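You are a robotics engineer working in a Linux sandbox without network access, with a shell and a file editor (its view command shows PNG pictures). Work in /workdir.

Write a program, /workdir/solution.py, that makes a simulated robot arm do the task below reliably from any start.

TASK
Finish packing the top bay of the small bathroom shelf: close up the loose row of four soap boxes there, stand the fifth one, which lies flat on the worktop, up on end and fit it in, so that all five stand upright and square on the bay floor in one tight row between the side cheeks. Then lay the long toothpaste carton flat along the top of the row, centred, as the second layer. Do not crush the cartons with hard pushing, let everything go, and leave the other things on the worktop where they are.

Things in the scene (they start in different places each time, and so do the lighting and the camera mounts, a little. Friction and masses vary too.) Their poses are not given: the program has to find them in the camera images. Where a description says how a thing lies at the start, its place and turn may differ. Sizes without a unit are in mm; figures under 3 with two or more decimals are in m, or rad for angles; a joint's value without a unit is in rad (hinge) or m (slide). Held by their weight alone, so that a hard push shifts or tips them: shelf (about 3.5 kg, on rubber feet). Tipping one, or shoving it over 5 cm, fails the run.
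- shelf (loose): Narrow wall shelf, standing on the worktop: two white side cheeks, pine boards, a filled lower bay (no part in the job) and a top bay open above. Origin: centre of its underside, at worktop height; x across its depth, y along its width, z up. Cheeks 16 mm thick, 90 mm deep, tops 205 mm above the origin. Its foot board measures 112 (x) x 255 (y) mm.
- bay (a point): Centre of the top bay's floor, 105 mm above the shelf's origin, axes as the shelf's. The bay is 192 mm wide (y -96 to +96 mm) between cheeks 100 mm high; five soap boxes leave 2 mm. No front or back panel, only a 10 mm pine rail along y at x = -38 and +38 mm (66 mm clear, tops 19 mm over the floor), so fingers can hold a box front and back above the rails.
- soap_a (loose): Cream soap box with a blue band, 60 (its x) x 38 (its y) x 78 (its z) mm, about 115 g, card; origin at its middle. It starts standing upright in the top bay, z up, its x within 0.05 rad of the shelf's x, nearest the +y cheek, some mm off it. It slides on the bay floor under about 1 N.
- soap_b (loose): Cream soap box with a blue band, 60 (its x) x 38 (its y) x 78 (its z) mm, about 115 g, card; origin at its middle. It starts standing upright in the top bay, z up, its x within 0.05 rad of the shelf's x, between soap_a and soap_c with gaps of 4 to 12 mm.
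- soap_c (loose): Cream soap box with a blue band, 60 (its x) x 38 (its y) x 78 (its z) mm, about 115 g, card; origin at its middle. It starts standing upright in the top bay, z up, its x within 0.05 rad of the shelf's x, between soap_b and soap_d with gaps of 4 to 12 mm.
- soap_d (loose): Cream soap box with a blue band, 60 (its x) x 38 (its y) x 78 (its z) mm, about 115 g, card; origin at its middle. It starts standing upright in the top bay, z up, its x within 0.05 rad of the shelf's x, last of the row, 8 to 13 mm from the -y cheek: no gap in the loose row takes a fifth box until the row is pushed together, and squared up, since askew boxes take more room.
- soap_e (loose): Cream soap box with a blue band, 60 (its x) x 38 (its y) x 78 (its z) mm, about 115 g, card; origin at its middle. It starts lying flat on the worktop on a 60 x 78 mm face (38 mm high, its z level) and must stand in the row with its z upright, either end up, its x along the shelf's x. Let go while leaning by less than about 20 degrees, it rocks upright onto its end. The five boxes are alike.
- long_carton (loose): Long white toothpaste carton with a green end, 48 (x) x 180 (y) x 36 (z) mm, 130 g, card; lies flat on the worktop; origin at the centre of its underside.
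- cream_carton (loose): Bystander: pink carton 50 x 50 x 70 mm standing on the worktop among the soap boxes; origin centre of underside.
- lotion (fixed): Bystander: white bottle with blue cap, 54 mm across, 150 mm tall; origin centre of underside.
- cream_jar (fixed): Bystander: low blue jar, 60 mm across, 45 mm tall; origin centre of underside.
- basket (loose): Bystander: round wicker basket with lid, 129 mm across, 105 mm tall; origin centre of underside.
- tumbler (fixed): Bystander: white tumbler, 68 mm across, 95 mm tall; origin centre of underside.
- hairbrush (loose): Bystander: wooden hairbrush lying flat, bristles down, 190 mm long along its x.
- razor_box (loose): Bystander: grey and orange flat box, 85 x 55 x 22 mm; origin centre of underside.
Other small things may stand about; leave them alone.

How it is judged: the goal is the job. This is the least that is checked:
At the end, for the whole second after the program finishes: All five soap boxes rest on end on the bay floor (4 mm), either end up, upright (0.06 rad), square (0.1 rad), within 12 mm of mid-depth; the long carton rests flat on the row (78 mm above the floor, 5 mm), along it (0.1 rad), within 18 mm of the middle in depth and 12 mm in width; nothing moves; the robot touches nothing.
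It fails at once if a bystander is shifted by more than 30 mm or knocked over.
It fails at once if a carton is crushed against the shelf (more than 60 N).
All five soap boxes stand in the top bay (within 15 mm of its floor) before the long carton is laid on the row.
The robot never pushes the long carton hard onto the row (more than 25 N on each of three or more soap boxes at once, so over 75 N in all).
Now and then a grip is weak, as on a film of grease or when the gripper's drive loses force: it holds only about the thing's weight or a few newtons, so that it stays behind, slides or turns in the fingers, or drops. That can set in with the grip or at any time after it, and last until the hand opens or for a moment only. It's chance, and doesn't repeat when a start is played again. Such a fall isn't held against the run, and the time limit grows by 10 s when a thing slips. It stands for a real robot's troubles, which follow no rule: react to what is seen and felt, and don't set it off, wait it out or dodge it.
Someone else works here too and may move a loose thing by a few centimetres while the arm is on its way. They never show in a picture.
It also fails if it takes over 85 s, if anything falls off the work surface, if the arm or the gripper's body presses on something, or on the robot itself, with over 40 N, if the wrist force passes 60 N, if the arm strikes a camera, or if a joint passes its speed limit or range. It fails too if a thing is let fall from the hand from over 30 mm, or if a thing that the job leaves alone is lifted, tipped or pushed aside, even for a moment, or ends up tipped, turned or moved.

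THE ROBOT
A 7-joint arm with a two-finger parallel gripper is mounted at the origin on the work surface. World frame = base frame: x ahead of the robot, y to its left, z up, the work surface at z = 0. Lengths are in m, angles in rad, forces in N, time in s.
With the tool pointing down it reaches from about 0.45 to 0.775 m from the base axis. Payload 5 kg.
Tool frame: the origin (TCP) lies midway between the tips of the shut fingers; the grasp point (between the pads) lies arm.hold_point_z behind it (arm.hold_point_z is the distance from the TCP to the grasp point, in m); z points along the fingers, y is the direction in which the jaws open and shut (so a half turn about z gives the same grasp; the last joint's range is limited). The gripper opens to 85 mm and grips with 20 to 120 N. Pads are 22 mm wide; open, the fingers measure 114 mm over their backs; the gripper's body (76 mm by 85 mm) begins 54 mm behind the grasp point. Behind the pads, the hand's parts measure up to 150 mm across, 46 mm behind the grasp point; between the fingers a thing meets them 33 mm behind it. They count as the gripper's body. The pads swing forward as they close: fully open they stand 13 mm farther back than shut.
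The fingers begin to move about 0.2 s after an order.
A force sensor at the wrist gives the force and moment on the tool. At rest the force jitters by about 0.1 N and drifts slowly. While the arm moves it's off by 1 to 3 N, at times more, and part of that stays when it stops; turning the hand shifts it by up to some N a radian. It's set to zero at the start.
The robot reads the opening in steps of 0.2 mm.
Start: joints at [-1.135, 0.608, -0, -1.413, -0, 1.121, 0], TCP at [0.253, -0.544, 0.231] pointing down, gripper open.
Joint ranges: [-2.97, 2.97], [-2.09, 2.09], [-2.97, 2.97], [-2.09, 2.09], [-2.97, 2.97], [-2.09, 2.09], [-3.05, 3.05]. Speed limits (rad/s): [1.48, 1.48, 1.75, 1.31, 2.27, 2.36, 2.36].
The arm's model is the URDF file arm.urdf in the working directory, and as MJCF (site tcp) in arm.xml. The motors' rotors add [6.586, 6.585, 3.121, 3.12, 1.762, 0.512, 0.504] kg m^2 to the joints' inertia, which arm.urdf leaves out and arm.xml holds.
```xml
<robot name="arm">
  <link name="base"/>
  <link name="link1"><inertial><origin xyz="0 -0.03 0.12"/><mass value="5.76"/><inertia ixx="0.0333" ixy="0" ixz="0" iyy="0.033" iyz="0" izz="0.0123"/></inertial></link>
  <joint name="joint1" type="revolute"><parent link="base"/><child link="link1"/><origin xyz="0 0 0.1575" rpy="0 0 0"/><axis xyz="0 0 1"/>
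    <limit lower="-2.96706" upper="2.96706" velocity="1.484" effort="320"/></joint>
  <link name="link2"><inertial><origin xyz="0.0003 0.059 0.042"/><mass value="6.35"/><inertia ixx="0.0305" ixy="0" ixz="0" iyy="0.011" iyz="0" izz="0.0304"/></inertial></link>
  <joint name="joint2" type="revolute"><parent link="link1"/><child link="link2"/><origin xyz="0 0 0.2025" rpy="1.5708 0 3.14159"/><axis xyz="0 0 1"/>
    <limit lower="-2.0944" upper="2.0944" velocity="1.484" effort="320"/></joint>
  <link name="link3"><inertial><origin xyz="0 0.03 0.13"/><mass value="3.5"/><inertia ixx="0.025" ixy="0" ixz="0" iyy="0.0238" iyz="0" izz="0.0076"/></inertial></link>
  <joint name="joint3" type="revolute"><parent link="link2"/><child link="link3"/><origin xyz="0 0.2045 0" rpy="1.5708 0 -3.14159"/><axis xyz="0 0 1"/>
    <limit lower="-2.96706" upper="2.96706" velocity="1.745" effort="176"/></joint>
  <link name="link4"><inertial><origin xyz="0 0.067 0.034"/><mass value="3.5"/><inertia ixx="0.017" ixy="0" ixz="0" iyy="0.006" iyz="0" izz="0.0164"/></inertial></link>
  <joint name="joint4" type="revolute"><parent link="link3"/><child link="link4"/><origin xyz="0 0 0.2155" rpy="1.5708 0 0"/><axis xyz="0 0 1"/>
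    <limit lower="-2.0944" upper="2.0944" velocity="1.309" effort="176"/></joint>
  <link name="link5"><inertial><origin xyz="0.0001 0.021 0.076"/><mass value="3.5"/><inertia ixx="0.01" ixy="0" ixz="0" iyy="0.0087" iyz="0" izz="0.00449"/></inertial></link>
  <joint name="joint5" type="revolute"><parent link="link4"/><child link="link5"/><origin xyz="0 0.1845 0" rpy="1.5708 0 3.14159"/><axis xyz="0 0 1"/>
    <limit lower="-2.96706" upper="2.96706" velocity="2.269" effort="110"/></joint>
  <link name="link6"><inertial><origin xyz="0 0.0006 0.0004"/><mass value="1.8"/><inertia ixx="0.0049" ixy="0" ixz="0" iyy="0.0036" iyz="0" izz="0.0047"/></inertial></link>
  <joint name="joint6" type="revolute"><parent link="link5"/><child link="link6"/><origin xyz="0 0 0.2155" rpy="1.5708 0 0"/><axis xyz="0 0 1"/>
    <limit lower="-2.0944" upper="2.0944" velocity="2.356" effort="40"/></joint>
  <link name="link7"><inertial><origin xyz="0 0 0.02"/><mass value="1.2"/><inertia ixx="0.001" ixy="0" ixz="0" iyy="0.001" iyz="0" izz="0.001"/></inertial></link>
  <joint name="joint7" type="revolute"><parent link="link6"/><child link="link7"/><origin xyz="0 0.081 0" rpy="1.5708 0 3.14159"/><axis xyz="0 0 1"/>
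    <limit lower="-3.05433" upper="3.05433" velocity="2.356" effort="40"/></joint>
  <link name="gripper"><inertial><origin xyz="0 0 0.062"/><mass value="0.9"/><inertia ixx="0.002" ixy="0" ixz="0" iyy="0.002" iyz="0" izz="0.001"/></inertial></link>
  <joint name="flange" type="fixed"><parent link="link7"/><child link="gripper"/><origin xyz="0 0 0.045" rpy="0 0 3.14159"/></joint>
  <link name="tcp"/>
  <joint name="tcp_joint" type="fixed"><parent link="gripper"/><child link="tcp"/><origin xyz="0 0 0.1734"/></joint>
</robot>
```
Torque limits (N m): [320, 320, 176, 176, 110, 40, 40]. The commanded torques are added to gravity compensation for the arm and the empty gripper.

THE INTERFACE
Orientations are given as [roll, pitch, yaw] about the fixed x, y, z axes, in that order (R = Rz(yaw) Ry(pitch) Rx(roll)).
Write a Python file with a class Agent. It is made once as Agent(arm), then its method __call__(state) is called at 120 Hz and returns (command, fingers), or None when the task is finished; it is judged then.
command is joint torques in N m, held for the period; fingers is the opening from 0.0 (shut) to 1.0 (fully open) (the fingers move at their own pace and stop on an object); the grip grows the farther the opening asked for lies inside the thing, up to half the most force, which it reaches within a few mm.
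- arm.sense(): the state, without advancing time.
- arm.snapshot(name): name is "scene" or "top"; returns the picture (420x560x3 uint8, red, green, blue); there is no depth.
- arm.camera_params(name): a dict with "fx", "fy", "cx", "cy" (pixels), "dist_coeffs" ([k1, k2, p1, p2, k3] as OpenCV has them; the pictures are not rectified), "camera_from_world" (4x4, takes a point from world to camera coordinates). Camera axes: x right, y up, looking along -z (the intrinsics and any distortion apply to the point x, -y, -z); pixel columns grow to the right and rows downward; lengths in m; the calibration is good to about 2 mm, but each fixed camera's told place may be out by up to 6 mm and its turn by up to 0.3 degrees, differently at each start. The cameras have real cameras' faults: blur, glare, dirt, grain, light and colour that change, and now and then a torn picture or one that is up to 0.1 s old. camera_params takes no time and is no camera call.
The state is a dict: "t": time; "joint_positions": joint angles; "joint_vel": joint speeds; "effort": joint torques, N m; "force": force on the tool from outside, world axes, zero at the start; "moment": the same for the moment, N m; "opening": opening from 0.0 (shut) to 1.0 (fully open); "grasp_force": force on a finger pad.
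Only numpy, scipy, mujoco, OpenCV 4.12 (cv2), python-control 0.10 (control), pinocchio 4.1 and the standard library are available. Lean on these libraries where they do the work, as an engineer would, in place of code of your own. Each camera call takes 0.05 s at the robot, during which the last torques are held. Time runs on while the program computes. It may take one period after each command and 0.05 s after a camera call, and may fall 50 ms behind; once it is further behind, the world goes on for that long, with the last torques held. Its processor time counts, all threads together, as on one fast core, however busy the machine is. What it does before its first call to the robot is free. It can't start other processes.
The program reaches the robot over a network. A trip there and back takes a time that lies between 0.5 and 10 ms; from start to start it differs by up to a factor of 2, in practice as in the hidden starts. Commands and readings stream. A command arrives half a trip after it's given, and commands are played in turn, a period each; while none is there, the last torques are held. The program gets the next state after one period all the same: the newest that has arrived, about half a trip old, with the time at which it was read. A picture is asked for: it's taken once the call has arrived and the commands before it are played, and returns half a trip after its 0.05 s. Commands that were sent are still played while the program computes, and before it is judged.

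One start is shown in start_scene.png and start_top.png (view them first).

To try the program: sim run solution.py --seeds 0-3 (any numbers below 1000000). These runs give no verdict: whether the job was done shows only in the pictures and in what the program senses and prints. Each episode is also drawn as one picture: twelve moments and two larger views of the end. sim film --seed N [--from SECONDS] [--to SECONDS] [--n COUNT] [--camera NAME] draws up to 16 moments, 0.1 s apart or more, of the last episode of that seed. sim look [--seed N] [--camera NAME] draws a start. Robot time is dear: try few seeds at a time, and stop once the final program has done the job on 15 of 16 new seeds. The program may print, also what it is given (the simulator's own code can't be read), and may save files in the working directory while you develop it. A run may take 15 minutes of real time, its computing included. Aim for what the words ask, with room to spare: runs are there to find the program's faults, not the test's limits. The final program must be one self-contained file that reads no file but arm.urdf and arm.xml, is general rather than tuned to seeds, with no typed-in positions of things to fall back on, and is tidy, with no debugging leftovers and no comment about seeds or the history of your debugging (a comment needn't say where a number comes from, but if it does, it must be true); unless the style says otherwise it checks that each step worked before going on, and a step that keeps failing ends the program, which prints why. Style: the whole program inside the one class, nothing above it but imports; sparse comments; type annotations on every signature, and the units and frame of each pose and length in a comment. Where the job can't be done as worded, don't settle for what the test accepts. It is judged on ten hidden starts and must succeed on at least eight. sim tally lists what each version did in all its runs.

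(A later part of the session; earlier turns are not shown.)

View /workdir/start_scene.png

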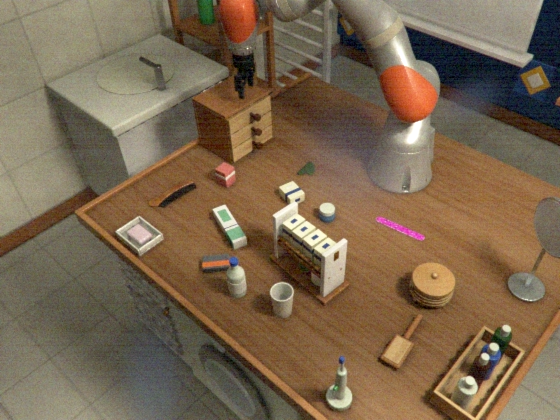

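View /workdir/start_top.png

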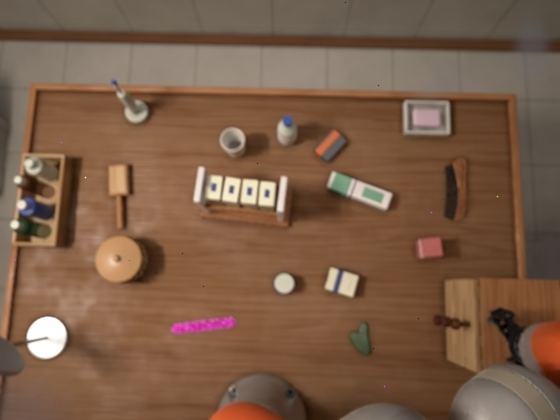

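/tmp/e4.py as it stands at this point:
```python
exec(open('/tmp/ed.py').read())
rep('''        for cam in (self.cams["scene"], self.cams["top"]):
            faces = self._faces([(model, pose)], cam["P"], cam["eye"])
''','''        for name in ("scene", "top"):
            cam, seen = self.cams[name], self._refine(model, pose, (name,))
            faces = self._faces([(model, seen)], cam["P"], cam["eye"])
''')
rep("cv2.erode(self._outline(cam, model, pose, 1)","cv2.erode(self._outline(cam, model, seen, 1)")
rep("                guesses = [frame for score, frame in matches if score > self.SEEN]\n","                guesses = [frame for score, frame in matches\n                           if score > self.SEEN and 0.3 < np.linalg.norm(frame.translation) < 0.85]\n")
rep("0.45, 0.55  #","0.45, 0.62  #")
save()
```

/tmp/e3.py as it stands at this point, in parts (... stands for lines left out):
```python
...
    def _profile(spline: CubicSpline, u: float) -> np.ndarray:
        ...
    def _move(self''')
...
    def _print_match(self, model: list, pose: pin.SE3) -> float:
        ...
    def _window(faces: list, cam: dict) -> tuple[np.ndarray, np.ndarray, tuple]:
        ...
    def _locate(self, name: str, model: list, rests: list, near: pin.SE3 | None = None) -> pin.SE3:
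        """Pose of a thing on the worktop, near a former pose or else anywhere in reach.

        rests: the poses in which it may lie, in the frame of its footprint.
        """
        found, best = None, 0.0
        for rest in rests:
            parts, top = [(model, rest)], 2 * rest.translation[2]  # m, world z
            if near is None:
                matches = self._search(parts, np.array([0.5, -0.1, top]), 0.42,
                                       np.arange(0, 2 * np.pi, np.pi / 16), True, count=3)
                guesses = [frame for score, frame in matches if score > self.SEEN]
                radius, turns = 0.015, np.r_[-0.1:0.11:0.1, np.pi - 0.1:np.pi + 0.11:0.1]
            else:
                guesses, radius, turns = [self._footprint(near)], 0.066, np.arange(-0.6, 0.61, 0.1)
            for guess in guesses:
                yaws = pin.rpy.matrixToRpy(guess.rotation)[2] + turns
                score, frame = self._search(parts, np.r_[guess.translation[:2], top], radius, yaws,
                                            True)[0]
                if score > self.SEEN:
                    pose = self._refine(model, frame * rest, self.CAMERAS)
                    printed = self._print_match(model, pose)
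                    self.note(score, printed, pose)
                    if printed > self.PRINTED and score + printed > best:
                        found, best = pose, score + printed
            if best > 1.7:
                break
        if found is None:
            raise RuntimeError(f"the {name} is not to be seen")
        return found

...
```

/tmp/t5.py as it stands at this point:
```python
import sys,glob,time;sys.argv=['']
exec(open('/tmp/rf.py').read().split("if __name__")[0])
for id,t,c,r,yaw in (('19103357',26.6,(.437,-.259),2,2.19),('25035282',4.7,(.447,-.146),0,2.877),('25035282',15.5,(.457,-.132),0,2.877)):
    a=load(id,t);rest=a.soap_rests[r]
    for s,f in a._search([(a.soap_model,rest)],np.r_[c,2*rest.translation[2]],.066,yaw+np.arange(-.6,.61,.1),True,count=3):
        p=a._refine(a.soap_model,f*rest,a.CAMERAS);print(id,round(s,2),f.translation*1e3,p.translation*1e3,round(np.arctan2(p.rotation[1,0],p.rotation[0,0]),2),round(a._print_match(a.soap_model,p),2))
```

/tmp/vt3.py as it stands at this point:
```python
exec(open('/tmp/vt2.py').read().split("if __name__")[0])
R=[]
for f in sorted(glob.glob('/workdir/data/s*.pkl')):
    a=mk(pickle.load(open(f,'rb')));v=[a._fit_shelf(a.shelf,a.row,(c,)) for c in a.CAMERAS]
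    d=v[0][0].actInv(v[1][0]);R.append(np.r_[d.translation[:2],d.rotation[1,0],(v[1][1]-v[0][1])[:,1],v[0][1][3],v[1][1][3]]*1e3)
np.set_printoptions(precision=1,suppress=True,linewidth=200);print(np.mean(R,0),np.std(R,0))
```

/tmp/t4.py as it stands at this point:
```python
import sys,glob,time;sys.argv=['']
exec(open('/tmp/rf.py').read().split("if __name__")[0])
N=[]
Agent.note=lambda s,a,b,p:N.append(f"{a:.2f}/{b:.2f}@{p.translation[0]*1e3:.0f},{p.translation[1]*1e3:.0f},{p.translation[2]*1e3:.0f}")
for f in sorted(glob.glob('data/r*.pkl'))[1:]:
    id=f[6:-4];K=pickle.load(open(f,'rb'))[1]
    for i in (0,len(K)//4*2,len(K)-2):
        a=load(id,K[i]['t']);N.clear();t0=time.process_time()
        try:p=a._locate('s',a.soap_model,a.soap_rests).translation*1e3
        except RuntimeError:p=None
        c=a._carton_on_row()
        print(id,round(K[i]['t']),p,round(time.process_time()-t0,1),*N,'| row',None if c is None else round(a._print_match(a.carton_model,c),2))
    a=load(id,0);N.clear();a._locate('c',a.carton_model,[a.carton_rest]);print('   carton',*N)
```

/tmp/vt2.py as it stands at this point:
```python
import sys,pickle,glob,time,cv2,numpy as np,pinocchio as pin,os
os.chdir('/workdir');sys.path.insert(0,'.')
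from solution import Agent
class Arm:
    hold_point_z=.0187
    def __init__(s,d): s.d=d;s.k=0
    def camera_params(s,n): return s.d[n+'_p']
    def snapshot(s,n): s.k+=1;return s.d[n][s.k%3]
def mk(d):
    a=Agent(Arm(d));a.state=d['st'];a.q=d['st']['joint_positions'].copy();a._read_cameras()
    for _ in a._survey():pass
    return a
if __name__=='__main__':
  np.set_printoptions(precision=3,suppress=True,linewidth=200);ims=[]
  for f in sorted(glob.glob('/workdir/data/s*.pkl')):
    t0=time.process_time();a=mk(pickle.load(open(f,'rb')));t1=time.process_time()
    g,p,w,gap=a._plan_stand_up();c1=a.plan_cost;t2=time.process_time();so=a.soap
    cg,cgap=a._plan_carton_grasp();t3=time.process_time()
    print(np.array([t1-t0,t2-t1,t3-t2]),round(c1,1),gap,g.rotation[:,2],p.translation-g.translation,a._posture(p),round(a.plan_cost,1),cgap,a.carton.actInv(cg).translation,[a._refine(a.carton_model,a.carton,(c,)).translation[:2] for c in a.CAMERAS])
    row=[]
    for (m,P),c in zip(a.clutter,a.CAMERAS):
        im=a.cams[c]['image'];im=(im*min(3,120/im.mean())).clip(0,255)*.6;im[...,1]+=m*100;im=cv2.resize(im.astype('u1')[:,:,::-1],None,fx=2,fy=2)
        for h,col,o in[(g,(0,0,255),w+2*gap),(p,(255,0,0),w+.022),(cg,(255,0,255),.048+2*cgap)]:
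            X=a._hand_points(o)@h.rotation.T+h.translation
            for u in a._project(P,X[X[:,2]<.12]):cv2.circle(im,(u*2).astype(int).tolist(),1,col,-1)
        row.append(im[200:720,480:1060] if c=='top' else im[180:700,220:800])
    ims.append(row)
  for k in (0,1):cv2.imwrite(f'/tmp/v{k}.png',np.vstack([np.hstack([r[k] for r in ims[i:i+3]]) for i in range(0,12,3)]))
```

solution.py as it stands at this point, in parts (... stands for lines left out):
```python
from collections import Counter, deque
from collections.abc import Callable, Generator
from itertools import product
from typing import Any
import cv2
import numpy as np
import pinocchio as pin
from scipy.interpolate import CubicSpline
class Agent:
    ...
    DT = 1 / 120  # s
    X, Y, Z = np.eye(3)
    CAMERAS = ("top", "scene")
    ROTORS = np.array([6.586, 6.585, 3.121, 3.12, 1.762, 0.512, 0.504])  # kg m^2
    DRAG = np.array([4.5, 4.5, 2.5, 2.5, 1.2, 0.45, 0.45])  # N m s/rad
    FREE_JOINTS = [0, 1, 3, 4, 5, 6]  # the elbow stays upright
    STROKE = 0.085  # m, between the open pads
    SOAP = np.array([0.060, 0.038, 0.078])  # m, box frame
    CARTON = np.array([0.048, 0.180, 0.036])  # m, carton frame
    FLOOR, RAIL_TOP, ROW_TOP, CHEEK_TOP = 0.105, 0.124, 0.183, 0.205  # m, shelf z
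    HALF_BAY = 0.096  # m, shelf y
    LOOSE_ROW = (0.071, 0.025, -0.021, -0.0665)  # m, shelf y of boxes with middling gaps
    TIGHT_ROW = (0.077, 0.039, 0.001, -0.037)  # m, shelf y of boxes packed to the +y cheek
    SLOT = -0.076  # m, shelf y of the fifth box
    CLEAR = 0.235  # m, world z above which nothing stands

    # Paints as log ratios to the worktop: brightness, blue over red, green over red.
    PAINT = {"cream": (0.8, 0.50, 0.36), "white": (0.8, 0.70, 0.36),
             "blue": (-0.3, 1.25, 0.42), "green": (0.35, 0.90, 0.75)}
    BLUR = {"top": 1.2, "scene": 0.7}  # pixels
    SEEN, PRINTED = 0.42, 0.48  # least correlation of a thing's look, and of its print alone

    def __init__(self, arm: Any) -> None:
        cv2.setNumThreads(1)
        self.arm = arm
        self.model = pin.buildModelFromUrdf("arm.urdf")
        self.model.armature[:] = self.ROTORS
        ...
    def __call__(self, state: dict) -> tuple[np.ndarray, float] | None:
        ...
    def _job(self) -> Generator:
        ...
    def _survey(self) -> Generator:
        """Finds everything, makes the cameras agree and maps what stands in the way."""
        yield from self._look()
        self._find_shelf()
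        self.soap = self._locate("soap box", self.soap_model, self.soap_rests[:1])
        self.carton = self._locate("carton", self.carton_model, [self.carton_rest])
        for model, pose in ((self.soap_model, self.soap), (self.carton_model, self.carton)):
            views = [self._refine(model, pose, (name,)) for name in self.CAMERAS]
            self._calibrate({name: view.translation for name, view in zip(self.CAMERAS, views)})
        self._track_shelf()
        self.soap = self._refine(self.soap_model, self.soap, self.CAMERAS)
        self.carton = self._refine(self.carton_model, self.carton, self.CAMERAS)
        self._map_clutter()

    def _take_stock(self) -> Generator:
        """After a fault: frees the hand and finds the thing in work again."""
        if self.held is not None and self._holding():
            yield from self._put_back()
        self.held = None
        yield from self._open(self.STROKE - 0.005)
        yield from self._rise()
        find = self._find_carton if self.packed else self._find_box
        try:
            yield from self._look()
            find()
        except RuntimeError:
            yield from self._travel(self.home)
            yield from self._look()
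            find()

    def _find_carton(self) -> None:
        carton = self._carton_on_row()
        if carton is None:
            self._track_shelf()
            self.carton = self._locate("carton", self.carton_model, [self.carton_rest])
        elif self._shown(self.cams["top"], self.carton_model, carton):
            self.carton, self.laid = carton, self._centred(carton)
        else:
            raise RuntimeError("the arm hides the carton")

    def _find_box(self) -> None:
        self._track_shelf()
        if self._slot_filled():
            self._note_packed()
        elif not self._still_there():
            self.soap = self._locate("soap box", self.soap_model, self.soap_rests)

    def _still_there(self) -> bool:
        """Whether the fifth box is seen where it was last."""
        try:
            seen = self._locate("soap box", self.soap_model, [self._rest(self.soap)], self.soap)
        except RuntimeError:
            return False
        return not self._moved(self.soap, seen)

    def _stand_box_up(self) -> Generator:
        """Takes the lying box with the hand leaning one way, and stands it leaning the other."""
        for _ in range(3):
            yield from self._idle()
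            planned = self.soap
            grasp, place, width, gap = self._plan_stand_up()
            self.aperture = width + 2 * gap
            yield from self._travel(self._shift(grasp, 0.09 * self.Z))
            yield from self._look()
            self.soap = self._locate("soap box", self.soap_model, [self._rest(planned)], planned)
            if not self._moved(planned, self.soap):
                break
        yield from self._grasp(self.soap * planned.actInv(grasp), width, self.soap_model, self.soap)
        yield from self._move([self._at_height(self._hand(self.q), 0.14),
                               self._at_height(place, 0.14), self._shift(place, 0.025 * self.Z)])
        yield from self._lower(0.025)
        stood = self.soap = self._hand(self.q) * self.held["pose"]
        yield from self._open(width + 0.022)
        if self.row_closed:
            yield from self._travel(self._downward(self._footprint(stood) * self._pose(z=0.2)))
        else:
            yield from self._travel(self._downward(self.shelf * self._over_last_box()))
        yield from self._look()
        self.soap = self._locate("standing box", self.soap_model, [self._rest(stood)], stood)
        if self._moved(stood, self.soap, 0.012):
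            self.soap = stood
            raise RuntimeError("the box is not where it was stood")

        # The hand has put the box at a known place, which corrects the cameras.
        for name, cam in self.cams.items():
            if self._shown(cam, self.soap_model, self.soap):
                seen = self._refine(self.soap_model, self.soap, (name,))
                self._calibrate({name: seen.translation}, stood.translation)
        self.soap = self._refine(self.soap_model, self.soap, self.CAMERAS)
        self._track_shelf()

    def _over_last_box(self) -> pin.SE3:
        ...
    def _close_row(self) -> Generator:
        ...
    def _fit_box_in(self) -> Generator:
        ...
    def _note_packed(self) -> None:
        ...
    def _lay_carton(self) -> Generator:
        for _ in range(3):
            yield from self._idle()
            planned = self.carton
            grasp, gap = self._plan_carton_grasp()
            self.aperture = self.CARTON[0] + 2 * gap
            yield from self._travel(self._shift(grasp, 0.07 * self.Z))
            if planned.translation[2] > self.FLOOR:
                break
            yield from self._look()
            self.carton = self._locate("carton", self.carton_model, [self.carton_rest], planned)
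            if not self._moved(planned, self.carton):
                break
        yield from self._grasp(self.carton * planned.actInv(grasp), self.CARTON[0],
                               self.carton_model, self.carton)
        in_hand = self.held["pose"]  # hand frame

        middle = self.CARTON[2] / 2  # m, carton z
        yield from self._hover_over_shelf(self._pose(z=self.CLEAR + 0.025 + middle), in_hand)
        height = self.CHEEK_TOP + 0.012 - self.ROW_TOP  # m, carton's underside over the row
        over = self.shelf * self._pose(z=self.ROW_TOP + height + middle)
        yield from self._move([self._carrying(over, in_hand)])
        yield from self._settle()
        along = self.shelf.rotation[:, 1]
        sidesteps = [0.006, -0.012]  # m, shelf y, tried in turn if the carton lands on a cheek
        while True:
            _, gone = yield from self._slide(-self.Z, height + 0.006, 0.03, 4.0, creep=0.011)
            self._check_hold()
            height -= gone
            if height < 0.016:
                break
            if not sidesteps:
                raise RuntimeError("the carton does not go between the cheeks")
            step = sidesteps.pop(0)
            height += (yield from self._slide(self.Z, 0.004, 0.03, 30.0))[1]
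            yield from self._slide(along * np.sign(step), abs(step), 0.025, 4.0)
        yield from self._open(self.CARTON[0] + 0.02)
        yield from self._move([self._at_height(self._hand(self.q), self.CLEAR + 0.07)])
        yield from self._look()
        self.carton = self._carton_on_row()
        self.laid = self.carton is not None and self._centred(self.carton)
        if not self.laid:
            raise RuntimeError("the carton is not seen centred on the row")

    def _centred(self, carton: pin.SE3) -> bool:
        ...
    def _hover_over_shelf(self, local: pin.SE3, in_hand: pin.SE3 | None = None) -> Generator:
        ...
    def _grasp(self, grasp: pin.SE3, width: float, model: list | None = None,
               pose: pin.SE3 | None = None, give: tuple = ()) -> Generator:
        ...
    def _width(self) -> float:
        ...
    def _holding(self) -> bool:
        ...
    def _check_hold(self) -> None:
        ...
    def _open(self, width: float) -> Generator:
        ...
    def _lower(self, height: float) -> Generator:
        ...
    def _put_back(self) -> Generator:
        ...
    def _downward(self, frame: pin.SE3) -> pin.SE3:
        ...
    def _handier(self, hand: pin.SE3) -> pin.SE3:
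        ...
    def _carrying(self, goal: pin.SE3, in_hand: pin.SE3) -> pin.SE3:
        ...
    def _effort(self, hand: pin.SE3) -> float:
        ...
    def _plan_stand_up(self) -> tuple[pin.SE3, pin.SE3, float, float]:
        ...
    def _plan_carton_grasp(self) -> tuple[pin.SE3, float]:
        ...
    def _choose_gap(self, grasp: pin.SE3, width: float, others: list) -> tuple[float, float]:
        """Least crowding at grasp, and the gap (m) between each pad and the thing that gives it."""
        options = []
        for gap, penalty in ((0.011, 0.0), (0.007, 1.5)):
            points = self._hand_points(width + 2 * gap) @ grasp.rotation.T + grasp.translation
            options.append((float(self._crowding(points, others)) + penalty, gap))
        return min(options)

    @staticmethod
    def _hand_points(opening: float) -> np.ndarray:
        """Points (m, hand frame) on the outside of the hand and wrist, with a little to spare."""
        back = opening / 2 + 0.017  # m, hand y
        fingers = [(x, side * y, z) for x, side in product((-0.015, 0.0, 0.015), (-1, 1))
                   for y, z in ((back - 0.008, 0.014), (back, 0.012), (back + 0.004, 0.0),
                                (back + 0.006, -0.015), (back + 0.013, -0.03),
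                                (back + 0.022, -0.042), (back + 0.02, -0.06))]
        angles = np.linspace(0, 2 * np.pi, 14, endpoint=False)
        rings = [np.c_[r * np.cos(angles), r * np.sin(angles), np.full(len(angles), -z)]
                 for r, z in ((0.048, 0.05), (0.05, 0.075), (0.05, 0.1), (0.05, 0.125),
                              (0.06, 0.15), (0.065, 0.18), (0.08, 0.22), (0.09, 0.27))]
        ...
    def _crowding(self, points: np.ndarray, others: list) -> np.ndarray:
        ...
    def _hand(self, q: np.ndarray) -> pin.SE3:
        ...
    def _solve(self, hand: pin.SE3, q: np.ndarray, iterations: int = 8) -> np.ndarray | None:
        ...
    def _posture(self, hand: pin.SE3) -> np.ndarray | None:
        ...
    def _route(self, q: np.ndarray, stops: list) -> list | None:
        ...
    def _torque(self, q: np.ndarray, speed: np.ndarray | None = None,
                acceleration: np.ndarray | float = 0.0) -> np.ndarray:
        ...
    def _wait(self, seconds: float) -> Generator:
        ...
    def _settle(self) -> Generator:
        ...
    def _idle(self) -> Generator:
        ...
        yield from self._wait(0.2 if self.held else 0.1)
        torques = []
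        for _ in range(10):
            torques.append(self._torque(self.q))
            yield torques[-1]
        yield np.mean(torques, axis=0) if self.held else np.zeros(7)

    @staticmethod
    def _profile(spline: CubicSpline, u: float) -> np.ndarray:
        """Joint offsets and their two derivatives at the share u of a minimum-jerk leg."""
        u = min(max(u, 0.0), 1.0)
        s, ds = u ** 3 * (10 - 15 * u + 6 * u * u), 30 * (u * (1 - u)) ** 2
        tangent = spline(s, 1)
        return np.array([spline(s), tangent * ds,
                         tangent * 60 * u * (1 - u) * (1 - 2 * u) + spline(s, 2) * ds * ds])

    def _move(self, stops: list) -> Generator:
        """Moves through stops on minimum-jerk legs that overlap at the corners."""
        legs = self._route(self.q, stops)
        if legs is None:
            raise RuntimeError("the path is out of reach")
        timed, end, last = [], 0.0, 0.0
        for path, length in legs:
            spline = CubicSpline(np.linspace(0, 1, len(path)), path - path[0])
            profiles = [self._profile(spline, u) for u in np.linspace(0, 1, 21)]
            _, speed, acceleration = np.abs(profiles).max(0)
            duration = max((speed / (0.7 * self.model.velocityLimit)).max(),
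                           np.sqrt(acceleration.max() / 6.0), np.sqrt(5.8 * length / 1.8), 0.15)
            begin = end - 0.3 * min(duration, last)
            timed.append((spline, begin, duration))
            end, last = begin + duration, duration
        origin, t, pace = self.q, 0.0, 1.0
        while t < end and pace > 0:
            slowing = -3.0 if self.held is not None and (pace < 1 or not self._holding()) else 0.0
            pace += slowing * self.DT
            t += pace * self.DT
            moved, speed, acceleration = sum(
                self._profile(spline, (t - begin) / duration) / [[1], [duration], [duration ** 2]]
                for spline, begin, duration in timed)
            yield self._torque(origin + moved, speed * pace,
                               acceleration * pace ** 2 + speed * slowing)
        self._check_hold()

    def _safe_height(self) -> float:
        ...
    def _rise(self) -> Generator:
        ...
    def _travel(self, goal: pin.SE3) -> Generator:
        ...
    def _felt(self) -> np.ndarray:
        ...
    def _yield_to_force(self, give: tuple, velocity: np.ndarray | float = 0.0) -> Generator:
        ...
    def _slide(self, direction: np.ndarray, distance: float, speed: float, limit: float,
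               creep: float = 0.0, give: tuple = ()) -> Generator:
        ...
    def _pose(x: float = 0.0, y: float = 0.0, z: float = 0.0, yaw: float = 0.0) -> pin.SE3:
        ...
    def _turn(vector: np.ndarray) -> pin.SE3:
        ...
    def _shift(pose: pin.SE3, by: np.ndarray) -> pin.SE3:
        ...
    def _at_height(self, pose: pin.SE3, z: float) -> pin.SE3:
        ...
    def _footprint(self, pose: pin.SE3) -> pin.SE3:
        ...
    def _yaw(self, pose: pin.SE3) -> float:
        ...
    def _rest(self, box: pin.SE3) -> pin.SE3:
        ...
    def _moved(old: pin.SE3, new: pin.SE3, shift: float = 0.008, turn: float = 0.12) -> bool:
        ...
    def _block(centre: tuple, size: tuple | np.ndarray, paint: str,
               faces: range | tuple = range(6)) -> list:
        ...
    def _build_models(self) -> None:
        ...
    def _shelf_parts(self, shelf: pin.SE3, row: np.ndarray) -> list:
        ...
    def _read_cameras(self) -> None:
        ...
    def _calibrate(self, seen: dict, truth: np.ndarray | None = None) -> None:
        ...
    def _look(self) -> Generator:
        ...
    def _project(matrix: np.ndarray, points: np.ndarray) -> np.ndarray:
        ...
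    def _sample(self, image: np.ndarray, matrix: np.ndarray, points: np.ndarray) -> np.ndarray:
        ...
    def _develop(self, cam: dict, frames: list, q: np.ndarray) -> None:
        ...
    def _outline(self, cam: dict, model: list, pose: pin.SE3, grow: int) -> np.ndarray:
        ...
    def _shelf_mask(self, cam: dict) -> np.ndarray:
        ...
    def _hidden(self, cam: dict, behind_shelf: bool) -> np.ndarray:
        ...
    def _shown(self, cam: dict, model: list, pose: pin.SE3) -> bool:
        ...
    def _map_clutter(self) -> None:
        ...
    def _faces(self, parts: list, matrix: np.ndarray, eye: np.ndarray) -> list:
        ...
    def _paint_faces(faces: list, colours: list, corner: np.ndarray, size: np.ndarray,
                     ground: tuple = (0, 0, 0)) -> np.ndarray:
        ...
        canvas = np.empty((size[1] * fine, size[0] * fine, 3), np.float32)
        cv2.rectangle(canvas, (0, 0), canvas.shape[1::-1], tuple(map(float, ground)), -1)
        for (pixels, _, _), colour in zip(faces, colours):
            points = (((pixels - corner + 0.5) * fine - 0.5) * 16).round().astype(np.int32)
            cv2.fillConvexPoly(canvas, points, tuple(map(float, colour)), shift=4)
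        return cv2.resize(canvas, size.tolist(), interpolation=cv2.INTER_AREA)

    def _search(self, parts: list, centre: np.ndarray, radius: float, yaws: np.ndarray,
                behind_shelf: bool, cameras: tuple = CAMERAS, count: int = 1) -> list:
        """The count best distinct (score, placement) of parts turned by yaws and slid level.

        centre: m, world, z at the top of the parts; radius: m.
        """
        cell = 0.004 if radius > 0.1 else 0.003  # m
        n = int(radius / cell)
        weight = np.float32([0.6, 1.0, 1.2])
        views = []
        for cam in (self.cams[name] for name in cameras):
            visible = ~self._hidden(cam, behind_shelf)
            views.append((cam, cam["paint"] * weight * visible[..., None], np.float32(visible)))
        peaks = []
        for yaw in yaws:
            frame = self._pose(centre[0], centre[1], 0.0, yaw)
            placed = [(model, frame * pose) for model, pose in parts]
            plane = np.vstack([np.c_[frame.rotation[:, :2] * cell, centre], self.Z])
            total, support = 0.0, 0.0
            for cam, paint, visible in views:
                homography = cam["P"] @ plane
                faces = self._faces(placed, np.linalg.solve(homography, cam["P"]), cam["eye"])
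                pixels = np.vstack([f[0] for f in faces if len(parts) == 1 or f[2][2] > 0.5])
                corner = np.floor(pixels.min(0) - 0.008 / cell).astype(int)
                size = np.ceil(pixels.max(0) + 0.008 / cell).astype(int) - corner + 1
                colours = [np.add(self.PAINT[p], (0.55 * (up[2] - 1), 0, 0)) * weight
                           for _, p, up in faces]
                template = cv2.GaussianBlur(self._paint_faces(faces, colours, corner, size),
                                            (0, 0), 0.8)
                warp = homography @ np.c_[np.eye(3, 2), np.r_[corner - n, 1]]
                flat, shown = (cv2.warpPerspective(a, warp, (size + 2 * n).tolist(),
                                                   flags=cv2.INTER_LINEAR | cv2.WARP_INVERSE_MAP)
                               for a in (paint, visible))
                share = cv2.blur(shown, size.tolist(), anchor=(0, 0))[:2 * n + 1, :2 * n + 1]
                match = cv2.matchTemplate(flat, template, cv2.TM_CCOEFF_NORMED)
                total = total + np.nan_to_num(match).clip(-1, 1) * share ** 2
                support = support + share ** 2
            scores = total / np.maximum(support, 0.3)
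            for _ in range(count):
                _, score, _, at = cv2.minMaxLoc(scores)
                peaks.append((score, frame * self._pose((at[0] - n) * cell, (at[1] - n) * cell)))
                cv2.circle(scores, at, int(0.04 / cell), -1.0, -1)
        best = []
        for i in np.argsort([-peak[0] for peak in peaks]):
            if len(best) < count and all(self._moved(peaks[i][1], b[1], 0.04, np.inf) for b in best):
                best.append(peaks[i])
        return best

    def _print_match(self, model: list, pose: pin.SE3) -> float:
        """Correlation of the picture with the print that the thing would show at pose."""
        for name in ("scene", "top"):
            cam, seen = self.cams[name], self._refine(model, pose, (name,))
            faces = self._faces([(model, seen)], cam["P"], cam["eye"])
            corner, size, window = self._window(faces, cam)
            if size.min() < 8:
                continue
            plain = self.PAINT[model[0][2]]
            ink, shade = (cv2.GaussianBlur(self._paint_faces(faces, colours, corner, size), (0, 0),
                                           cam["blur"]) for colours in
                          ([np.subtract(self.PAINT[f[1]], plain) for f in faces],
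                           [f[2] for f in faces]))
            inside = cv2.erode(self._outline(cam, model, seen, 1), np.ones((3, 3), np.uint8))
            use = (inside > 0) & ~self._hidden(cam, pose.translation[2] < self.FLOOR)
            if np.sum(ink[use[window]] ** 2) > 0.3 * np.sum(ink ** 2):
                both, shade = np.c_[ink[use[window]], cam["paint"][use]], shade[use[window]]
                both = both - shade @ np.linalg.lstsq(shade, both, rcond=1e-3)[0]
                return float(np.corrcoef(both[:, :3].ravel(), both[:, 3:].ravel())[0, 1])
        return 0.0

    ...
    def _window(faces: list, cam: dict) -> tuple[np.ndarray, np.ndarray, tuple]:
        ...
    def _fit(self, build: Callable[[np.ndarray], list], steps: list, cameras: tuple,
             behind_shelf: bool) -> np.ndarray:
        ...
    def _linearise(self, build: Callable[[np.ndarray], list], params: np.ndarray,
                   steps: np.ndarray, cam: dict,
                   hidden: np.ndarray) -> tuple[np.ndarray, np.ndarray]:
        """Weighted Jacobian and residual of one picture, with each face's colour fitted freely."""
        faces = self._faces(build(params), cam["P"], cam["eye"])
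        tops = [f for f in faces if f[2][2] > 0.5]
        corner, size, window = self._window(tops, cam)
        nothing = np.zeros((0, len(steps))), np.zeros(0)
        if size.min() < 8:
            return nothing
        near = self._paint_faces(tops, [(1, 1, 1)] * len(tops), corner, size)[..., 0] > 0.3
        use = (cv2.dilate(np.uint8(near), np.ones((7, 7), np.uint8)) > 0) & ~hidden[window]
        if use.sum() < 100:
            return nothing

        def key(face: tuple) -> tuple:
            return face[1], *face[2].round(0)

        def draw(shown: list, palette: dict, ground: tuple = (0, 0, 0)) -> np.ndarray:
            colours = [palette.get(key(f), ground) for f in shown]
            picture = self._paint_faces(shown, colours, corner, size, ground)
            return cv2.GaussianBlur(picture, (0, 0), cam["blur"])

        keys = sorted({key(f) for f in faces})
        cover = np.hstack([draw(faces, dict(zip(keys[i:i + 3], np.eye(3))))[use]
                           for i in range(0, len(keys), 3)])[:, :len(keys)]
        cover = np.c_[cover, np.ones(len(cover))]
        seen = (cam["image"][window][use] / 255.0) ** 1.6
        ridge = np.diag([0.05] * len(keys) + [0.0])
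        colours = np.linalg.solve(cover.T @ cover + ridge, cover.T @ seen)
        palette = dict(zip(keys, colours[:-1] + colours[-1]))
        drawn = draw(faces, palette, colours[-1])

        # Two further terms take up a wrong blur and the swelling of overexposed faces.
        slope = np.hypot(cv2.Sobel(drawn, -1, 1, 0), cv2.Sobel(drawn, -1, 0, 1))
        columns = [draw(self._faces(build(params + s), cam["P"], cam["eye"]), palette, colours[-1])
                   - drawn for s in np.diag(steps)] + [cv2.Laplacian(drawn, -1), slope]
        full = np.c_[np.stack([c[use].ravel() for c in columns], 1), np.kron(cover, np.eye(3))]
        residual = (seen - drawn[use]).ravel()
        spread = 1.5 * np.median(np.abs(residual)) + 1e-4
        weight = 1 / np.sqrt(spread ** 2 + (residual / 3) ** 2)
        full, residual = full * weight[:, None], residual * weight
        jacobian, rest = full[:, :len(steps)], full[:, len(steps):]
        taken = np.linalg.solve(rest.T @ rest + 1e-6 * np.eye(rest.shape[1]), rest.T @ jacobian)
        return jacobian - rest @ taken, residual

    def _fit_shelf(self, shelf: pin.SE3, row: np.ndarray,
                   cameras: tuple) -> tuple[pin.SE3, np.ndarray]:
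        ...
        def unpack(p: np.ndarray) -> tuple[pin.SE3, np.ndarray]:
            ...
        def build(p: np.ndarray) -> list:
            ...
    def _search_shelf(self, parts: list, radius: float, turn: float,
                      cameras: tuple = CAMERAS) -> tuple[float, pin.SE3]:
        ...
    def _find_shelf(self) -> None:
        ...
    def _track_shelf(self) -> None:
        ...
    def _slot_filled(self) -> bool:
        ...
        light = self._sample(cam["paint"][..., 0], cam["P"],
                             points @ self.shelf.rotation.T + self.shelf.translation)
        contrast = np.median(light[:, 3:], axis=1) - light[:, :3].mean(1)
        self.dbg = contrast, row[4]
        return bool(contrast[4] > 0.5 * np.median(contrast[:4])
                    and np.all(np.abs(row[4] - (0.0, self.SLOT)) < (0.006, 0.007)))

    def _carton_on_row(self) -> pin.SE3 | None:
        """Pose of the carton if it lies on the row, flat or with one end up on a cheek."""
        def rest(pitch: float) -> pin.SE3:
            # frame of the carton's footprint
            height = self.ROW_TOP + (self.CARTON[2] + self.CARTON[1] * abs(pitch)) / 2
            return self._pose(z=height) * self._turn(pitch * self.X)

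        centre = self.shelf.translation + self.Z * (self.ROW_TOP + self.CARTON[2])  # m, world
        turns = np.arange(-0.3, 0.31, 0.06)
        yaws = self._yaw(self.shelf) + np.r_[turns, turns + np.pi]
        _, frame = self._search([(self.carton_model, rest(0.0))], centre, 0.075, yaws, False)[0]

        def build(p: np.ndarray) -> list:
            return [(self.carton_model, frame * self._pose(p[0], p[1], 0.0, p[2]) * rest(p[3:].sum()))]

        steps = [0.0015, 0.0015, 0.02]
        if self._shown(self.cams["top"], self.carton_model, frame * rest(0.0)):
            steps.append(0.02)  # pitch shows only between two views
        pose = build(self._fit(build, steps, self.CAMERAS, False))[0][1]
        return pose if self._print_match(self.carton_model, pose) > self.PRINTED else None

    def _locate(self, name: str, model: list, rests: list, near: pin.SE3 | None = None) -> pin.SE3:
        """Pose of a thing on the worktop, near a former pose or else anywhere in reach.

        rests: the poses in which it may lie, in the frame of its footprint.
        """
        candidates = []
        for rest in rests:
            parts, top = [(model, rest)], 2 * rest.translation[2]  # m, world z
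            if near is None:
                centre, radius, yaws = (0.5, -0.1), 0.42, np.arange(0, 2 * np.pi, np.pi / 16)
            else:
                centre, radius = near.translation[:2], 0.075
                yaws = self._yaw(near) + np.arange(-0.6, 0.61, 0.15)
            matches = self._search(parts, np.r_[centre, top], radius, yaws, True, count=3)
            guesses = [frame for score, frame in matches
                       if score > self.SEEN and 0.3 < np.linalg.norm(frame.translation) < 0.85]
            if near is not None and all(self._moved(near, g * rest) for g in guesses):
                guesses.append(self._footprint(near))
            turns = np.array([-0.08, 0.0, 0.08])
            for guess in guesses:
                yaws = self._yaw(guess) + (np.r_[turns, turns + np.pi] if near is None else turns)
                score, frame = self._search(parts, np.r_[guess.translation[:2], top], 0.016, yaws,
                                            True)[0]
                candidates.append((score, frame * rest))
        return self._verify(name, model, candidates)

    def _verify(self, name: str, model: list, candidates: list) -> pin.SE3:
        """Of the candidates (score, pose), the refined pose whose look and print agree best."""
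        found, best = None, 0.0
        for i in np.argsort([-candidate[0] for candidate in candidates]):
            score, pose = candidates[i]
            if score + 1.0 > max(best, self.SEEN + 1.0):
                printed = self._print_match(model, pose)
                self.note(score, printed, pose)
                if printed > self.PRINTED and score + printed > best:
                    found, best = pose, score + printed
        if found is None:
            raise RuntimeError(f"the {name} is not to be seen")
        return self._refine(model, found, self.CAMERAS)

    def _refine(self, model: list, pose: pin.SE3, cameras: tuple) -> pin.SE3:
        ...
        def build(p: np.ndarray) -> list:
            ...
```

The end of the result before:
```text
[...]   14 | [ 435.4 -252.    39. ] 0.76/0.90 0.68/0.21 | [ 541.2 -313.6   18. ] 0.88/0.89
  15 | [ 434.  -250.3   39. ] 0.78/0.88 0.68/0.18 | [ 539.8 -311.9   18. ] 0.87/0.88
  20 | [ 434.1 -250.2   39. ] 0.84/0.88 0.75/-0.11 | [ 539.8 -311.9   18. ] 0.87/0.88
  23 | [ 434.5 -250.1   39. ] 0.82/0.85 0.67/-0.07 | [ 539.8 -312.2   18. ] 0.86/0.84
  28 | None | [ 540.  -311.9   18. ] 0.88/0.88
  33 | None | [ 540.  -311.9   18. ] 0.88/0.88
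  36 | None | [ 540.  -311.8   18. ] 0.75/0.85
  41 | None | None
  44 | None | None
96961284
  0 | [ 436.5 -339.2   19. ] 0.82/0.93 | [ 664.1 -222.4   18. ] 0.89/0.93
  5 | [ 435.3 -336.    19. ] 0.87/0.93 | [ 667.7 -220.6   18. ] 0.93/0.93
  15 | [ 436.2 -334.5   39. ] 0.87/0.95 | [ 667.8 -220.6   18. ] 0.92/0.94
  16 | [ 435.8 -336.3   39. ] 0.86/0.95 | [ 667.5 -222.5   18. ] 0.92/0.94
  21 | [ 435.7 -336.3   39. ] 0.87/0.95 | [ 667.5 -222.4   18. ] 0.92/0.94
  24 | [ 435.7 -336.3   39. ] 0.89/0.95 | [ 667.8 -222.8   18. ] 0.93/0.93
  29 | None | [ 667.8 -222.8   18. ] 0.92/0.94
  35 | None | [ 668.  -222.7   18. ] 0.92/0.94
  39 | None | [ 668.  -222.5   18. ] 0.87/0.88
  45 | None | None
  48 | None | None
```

```bash
cd /workdir; cp solution.py /tmp/prev.py; cat > /tmp/e7.py <<'E'
exec(open('/tmp/ed.py').read())
cut("    @staticmethod\n    def _paint_faces","    def _search(",'''    @staticmethod
    def _paint_faces(faces: list, colours: list, corner: np.ndarray, size: np.ndarray,
                     blur: float) -> np.ndarray:
        """Draws faces on black into the window at corner, of size, blurred by blur (all pixels)."""
        fine = 4
        canvas = np.zeros((size[1] * fine, size[0] * fine, len(colours[0])), np.float32)
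        for (pixels, _, _), colour in zip(faces, colours):
            points = (((pixels - corner + 0.5) * fine - 0.5) * 16).round().astype(np.int32)
            cv2.fillConvexPoly(canvas, points, tuple(map(float, colour)), shift=4)
        canvas = cv2.resize(canvas, size.tolist(), interpolation=cv2.INTER_AREA)
        return cv2.GaussianBlur(canvas, (0, 0), blur)

''')
rep('''cv2.GaussianBlur(self._paint_faces(faces, colours, corner, size),
                                            (0, 0), 0.8)''','self._paint_faces(faces, colours, corner, size, 0.8)')
cut("            ink, shade = (cv2","            inside = ",'''            ink = self._paint_faces(faces, [np.subtract(self.PAINT[f[1]], plain) for f in faces],
                                    corner, size, cam["blur"])
            shade = self._paint_faces(faces, [f[2] for f in faces], corner, size, cam["blur"])
''')
rep("pixels = np.vstack([f[0] for f in faces if len(parts) == 1 or f[2][2] > 0.5])","pixels = np.vstack([f[0] for f in self._telling(parts, faces)])")
rep("    def _search(",'''    @staticmethod
    def _telling(parts: list, faces: list) -> list:
        """The faces to match: all of a single thing, but only the tops of the shelf's parts."""
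        return [face for face in faces if len(parts) == 1 or face[2][2] > 0.5]

    def _search(''')
cut('        faces = self._faces(build(params), cam["P"], cam["eye"])\n        tops',"        full = np.c_[np.stack",'''        parts = build(params)
        faces = self._faces(parts, cam["P"], cam["eye"])
        telling = self._telling(parts, faces)
        corner, size, window = self._window(telling, cam)
        nothing = np.zeros((0, len(steps))), np.zeros(0)
        if size.min() < 8:
            return nothing
        near = self._paint_faces(telling, [(1,)] * len(telling), corner, size, 0.5) > 0.3
        use = (cv2.dilate(np.uint8(near), np.ones((7, 7), np.uint8)) > 0) & ~hidden[window]
        if use.sum() < 100:
            return nothing

        def key(face: tuple) -> tuple:
            return face[1], *face[2].round(0)

        def draw(shown: list, palette: dict) -> np.ndarray:
            colours = [np.r_[palette.get(key(f), (0, 0, 0)), 1] for f in shown]
            return self._paint_faces(shown, colours, corner, size, cam["blur"])

        def over_ground(layer: np.ndarray) -> np.ndarray:
            return np.float32(layer[..., :3] + (1 - layer[..., 3:]) * ground)

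        # The ground behind the parts is continued inward from just outside them.
        keys = sorted({key(f) for f in faces})
        layers = [draw(faces, dict(zip(keys[i:i + 3], np.eye(3)))) for i in range(0, len(keys), 3)]
        picture, free = (cam["image"][window] / 255.0) ** 1.6, 1 - layers[0][..., 3:]
        outside = np.float32((free[..., 0] > 0.99) & ~hidden[window])
        ground = (cv2.GaussianBlur(picture * outside[..., None], (0, 0), 2.5)
                  / (cv2.GaussianBlur(outside, (0, 0), 2.5)[..., None] + 1e-6))
        cover = np.hstack([layer[use][:, :3] for layer in layers])[:, :len(keys)]
        seen = picture[use]
        colours = np.linalg.solve(cover.T @ cover + 0.01 * np.eye(len(keys)),
                                  cover.T @ (seen - (free * ground)[use]))
        palette = dict(zip(keys, colours))
        drawn = over_ground(draw(faces, palette))

        # Two further terms take up a wrong blur and the swelling of overexposed faces.
        slope = np.hypot(cv2.Sobel(drawn, -1, 1, 0), cv2.Sobel(drawn, -1, 0, 1))
        columns = [over_ground(draw(self._faces(build(params + s), cam["P"], cam["eye"]), palette))
                   - drawn for s in np.diag(steps)] + [cv2.Laplacian(drawn, -1), slope]
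''')
rep("return self._verify(name, model, candidates)","return self._refine(model, self._verify(name, model, candidates, len(rests) > 1),\n                            self.CAMERAS)")
rep("candidates: list) -> pin.SE3:\n        \"\"\"Of the candidates (score, pose), the refined pose","candidates: list, strict: bool) -> pin.SE3:\n        \"\"\"Of the candidates (score, pose), the pose")
rep("if printed > self.PRINTED and","if printed > self.PRINTED + 0.1 * strict and")
rep("        return self._refine(model, found, self.CAMERAS)\n","        return found\n")
rep("0.42, 0.48  #","0.42, 0.38  #")
cut("    def _carton_on_row","    def _locate",'''    def _carton_on_shelf(self, pitches: tuple, radius: float) -> pin.SE3 | None:
        """Pose of the carton if it lies on the row, flat or propped on a cheek.

        pitches: rad, the slopes to try; radius: m, around the shelf's middle.
        """
        def rest(pitch: float) -> pin.SE3:
            # frame of the carton's footprint
            height = self.ROW_TOP + (self.CARTON[2] + self.CARTON[1] * abs(pitch)) / 2
            return self._pose(z=height) * self._turn(pitch * self.X)

        turns = np.arange(-0.4, 0.41, 0.08)
        yaws = self._yaw(self.shelf) + np.r_[turns, turns + np.pi]
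        matches = [self._search([(self.carton_model, rest(pitch))], self.shelf.translation
                                + rest(pitch).translation, radius, yaws, False)[0]
                   for pitch in pitches]
        best = int(np.argmax([match[0] for match in matches]))

        def build(p: np.ndarray) -> list:
            frame = matches[best][1] * self._pose(p[0], p[1], 0.0, p[2])
            return [(self.carton_model, frame * rest(pitches[best] + p[3:].sum()))]

        steps = [0.0015, 0.0015, 0.02] + [0.03] * (len(pitches) > 1)
        pose = build(self._fit(build, steps, self.CAMERAS, False))[0][1]
        return pose if self._print_match(self.carton_model, pose) > self.PRINTED + 0.1 else None

''')
rep("        self.carton = self._carton_on_row()\n        self.laid = self.carton is not None and self._centred(self.carton)","        seen = self._carton_on_shelf((0.0,), 0.03)\n        self.laid = seen is not None and self._centred(seen)")
cut("        find = self._find_carton if","    def _stand_box_up",'''        yield from self._look()
        if self.packed:
            if self._still_there(self.carton_model, self.carton):
                return
        elif self._still_there(self.soap_model, self.soap):
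            return
        yield from self._travel(self.home)
        yield from self._look()
        if self.packed:
            self._find_carton()
        else:
            self._find_box()

    def _still_there(self, model: list, pose: pin.SE3) -> bool:
        """Whether a thing is seen on the worktop at its last pose."""
        if pose.translation[2] > self.FLOOR:
            return False
        seen = self._refine(model, pose, self.CAMERAS)
        return not self._moved(pose, seen, 0.005) and self._print_match(model, seen) > 0.7

    def _find_carton(self) -> None:
        carton = self._carton_on_shelf((0.0, -0.13, 0.13, -0.25, 0.25), 0.12)
        if carton is None:
            self._track_shelf()
            carton = self._locate("carton", self.carton_model, self.carton_rests)
        self.carton, self.laid = carton, self._centred(carton)

    def _find_box(self) -> None:
        self._track_shelf()
        if self._slot_filled():
            self._note_packed()
        else:
            self.soap = self._locate("soap box", self.soap_model, self.soap_rests)

''')
rep("self.carton_rests","[self.carton_rest]")
rep("np.sqrt(5.8 * length / 1.8), 0.15)","np.sqrt(5.8 * length / 1.8),\n                           1.875 * length / (0.5 if self.held else 1.0), 0.15)")
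save()
E
python /tmp/e7.py; sed -i 's/^from solution import Agent/from solution import Agent;Agent.note=lambda *a:0/' /tmp/vt2.py; export OMP_NUM_THREADS=1; python /tmp/vt3.py
cat > /tmp/t7.py <<'E'
import sys,glob,time;sys.argv=['']
exec(open('/tmp/rf.py').read().split("if __name__")[0])
N=[]
Agent.note=lambda s,a,b,p:N.append(f"{a:.2f}/{b:.2f}")
for id,t,c,r,yaw in (('19103357',26.6,(.437,-.259),2,2.19),('19103357',27.9,(.437,-.259),2,2.19),('19103357',33.2,(.437,-.259),2,2.19),('25035282',4.7,(.447,-.146),0,2.877),('25035282',15.5,(.457,-.132),0,2.877),('25035282',6,(.457,-.132),0,2.877)):
  for off in (0,.02):
    a=load(id,t);rest=a.soap_rests[r];N.clear();t0=time.process_time()
    try:p=a._locate('s',a.soap_model,[rest],a._pose(c[0]+off,c[1]-off,0,yaw)*rest);print(id,t,p.translation*1e3,a._yaw(p),N,time.process_time()-t0)
    except RuntimeError:print('fail',N)
for id,t in (('29421948',52.1),('29421948',47.9),('90838041',54),('90829066',46),('75256813',46)):
    a=load(id,t);t0=time.process_time()
    for args in (((0.0, -0.13, 0.13, -0.25, 0.25), 0.12),((0.,),.03)):
        c=a._carton_on_shelf(*args);print(id,None if c is None else (a.shelf.actInv(c).translation*1e3,c.rotation[2,1].round(2),a._print_match(a.carton_model,c)),time.process_time()-t0)
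for id,ts in (('75256813',(19.8,26.4)),('90838041',(23.4,30.2)),('90836111',(20.9,27.1)),('90829066',(20.4,27.9)),('96906880',(20.1,27.6))):
  for t in ts:
    a=load(id,t);a.row=np.c_[np.zeros(4),a.TIGHT_ROW];s=a.shelf;t0=time.process_time();a._track_shelf();d=s.actInv(a.shelf);print(id,d.translation*1e3,a._yaw(d)*1e3,a.row.T*1e3@np.eye(4),time.process_time()-t0)
E
python /tmp/t7.py
```

```text
[ -0.2   0.4   2.5  -0.4  -1.2  -1.   -1.1   0.2 -65.8  -0.2 -66.9] [0.3 0.5 2.8 0.9 0.7 0.7 0.5 0.6 1.  0.8 0.8]
19103357 26.6 [ 436.5 -259.9   39. ] 2.1941209811314413 ['0.73/0.92', '0.73/0.92'] 0.10412218000000001
19103357 26.6 [ 436.5 -259.8   39. ] 2.1887850326638025 ['0.74/0.92'] 0.09136906
19103357 27.9 [ 436.6 -259.8   39. ] 2.1855111310821393 ['0.74/0.92', '0.74/0.92'] 0.09931735500000005
19103357 27.9 [ 436.6 -259.8   39. ] 2.18479404884721 ['0.75/0.92'] 0.08483660599999998
19103357 33.2 [ 436.7 -259.3   39. ] 2.1893809497740024 ['0.82/0.92', '0.81/0.92'] 0.09122379000000003
19103357 33.2 [ 436.6 -259.3   39. ] 2.186840703764069 ['0.82/0.92'] 0.07794833000000012
25035282 4.7 [ 458.2 -131.4   19. ] 2.8827320470913183 ['0.71/0.63', '0.71/0.63', '0.50/-0.07'] 0.11084337499999997
25035282 4.7 [ 458.2 -131.2   19. ] 2.880697924191422 ['0.71/0.62', '0.52/0.09', '0.51/-0.07'] 0.11235752700000012
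25035282 15.5 [ 457.8 -131.4   19. ] 2.880126755112198 ['0.68/0.58'] 0.06282564800000001
25035282 15.5 [ 457.8 -131.4   19. ] 2.881218381357962 ['0.68/0.59', '0.58/0.58'] 0.07775682000000006
25035282 6 [ 457.1 -131.9   19. ] 2.880367981059801 ['0.73/0.45'] 0.0710026640000001
25035282 6 [ 457.1 -131.9   19. ] 2.8786787510747 ['0.73/0.45', '0.61/0.45'] 0.08170266299999995
29421948 (array([ 23.9, -91.8, 223.7]), np.float64(-0.25), 0.9188080591990871) 0.48052249
29421948 None 0.6223817090000001
29421948 (array([ 35.1,  23.7, 212.8]), np.float64(0.13), 0.5015070154863883) 0.5006774549999999
29421948 None 0.5954021279999999
90838041 (array([ 14.2,  22.7, 223.8]), np.float64(0.25), 0.6145446158210468) 0.49513601100000004
90838041 None 0.617727855
90829066 (array([ 13. ,  40.5, 229.9]), np.float64(0.32), 0.5629961726586303) 0.504625689
90829066 None 0.5949032279999997
75256813 (array([  6.6,   8.8, 212. ]), np.float64(-0.12), 0.8081980910974798) 0.5143699260000005
75256813 (array([ -0.7,  -7.2, 201. ]), np.float64(0.0), 0.8881780807710598) 0.6655133720000004
75256813 [-0.1 -0.3  0. ] -0.6434604781961895 [[  0.    0.    0.    0.1]
 [ 74.5  36.6  -1.7 -39.6]] 0.15026641499999993
75256813 [ 0.  -0.1  0. ] 0.1246331287708447 [[  0.    0.    0.    0.3]
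 [ 74.4  36.2  -1.8 -39.5]] 0.11828224100000018
90838041 [-0.2  0.   0. ] -4.178646873609804 [[  0.    0.    0.    0.4]
 [ 75.5  37.   -1.9 -40.1]] 0.15437777899999983
90838041 [-0.2  0.   0. ] -4.638269883120216 [[  0.    0.    0.    0.4]
 [ 74.8  36.7  -1.7 -39.9]] 0.11686483000000081
90836111 [ 0.  -0.3  0. ] -1.4341158880895044 [[  0.    0.    0.   -0.6]
 [ 75.2  36.4  -1.5 -39.7]] 0.12337333500000014
90836111 [-0.7  0.   0. ] -12.32703704277549 [[  0.    0.    0.    0.3]
 [ 74.4  36.   -1.9 -39.8]] 0.0791033609999996
90829066 [-0.6 -0.3  0. ] -2.1708820795329764 [[  0.    0.    0.   -1.1]
 [ 74.6  39.3   0.2 -38.3]] 0.12502430599999936
90829066 [-0.  -0.3  0. ] -5.06330479813677 [[  0.    0.    0.   -1.3]
 [ 78.4  39.3   0.4 -38.3]] 0.18309385099999975
96906880 [-0.7  0.1  0. ] -3.8177184080123716 [[  0.    0.    0.   -0.9]
 [ 77.2  38.6   1.4 -37.1]] 0.11860248099999993
96906880 [-0.1 -0.1  0. ] -4.968481306991013 [[  0.    0.    0.   -0.9]
 [ 77.2  39.    2.2 -36.5]] 0.1852886929999995
```

```bash
cd /workdir; cat > /tmp/e8.py <<'E'
exec(open('/tmp/ed.py').read())
cut("    @staticmethod\n    def _telling","    def _search(",'''    def _telling(self, parts: list, faces: list) -> list:
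        """The faces to match: all of a thing on the worktop, but only the tops on the shelf."""
        on_worktop = parts[-1][1].translation[2] < self.FLOOR
        return [face for face in faces if on_worktop or face[2][2] > 0.5]

''')
rep("pose) > self.PRINTED + 0.1 else None","pose) > self.PRINTED + 0.2 else None")
save()
E
python /tmp/e8.py; cat > /tmp/t8.py <<'E'
import sys,glob,time;sys.argv=['']
exec(open('/tmp/rf.py').read().split("if __name__")[0])
for id,t in [('29421948',52.1)]+[(i,99) for i in '90838041 90829066 75256813 75255252 90836111 96906880 96961284 19103357'.split()]:
    a=load(id,t);o=[]
    for args in (((0.0, -0.13, 0.13, -0.25, 0.25), 0.12),((0.,),.03)):
        c=a._carton_on_shelf(*args);o.append(None if c is None else np.r_[a.shelf.actInv(c).translation*1e3,c.rotation[2,1]*100,a._print_match(a.carton_model,c)*100])
    print(id,*o)
E
OMP_NUM_THREADS=1 python /tmp/t8.py
```

```text
29421948 [ 23.5 -92.7 223.3 -24.5  92.8] None
90838041 [ 13.   20.4 220.9  21.9  65. ] [ -0.4  -0.9 201.    0.   86.4]
90829066 None [ -1.1  -1.5 201.    0.   85.4]
75256813 [  9.5  14.8 215.8 -16.3  75.2] [ -0.7  -2.5 201.    0.   88.2]
75255252 [  6.2   3.4 209.1   8.9  91. ] [ -0.6  -1.3 201.    0.   92.7]
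90836111 [ 16.4  26.9 223.4  24.7  68.1] [ -0.5  -0.1 201.    0.   84.6]
96906880 [ -0.4  -0.8 203.4  -2.6  82.2] [ -1.3  -1.4 201.    0.   82.6]
96961284 [  0.9  -2.2 202.1  -1.3  94.1] [ -0.5  -2.1 201.    0.   94.8]
19103357 None None
```

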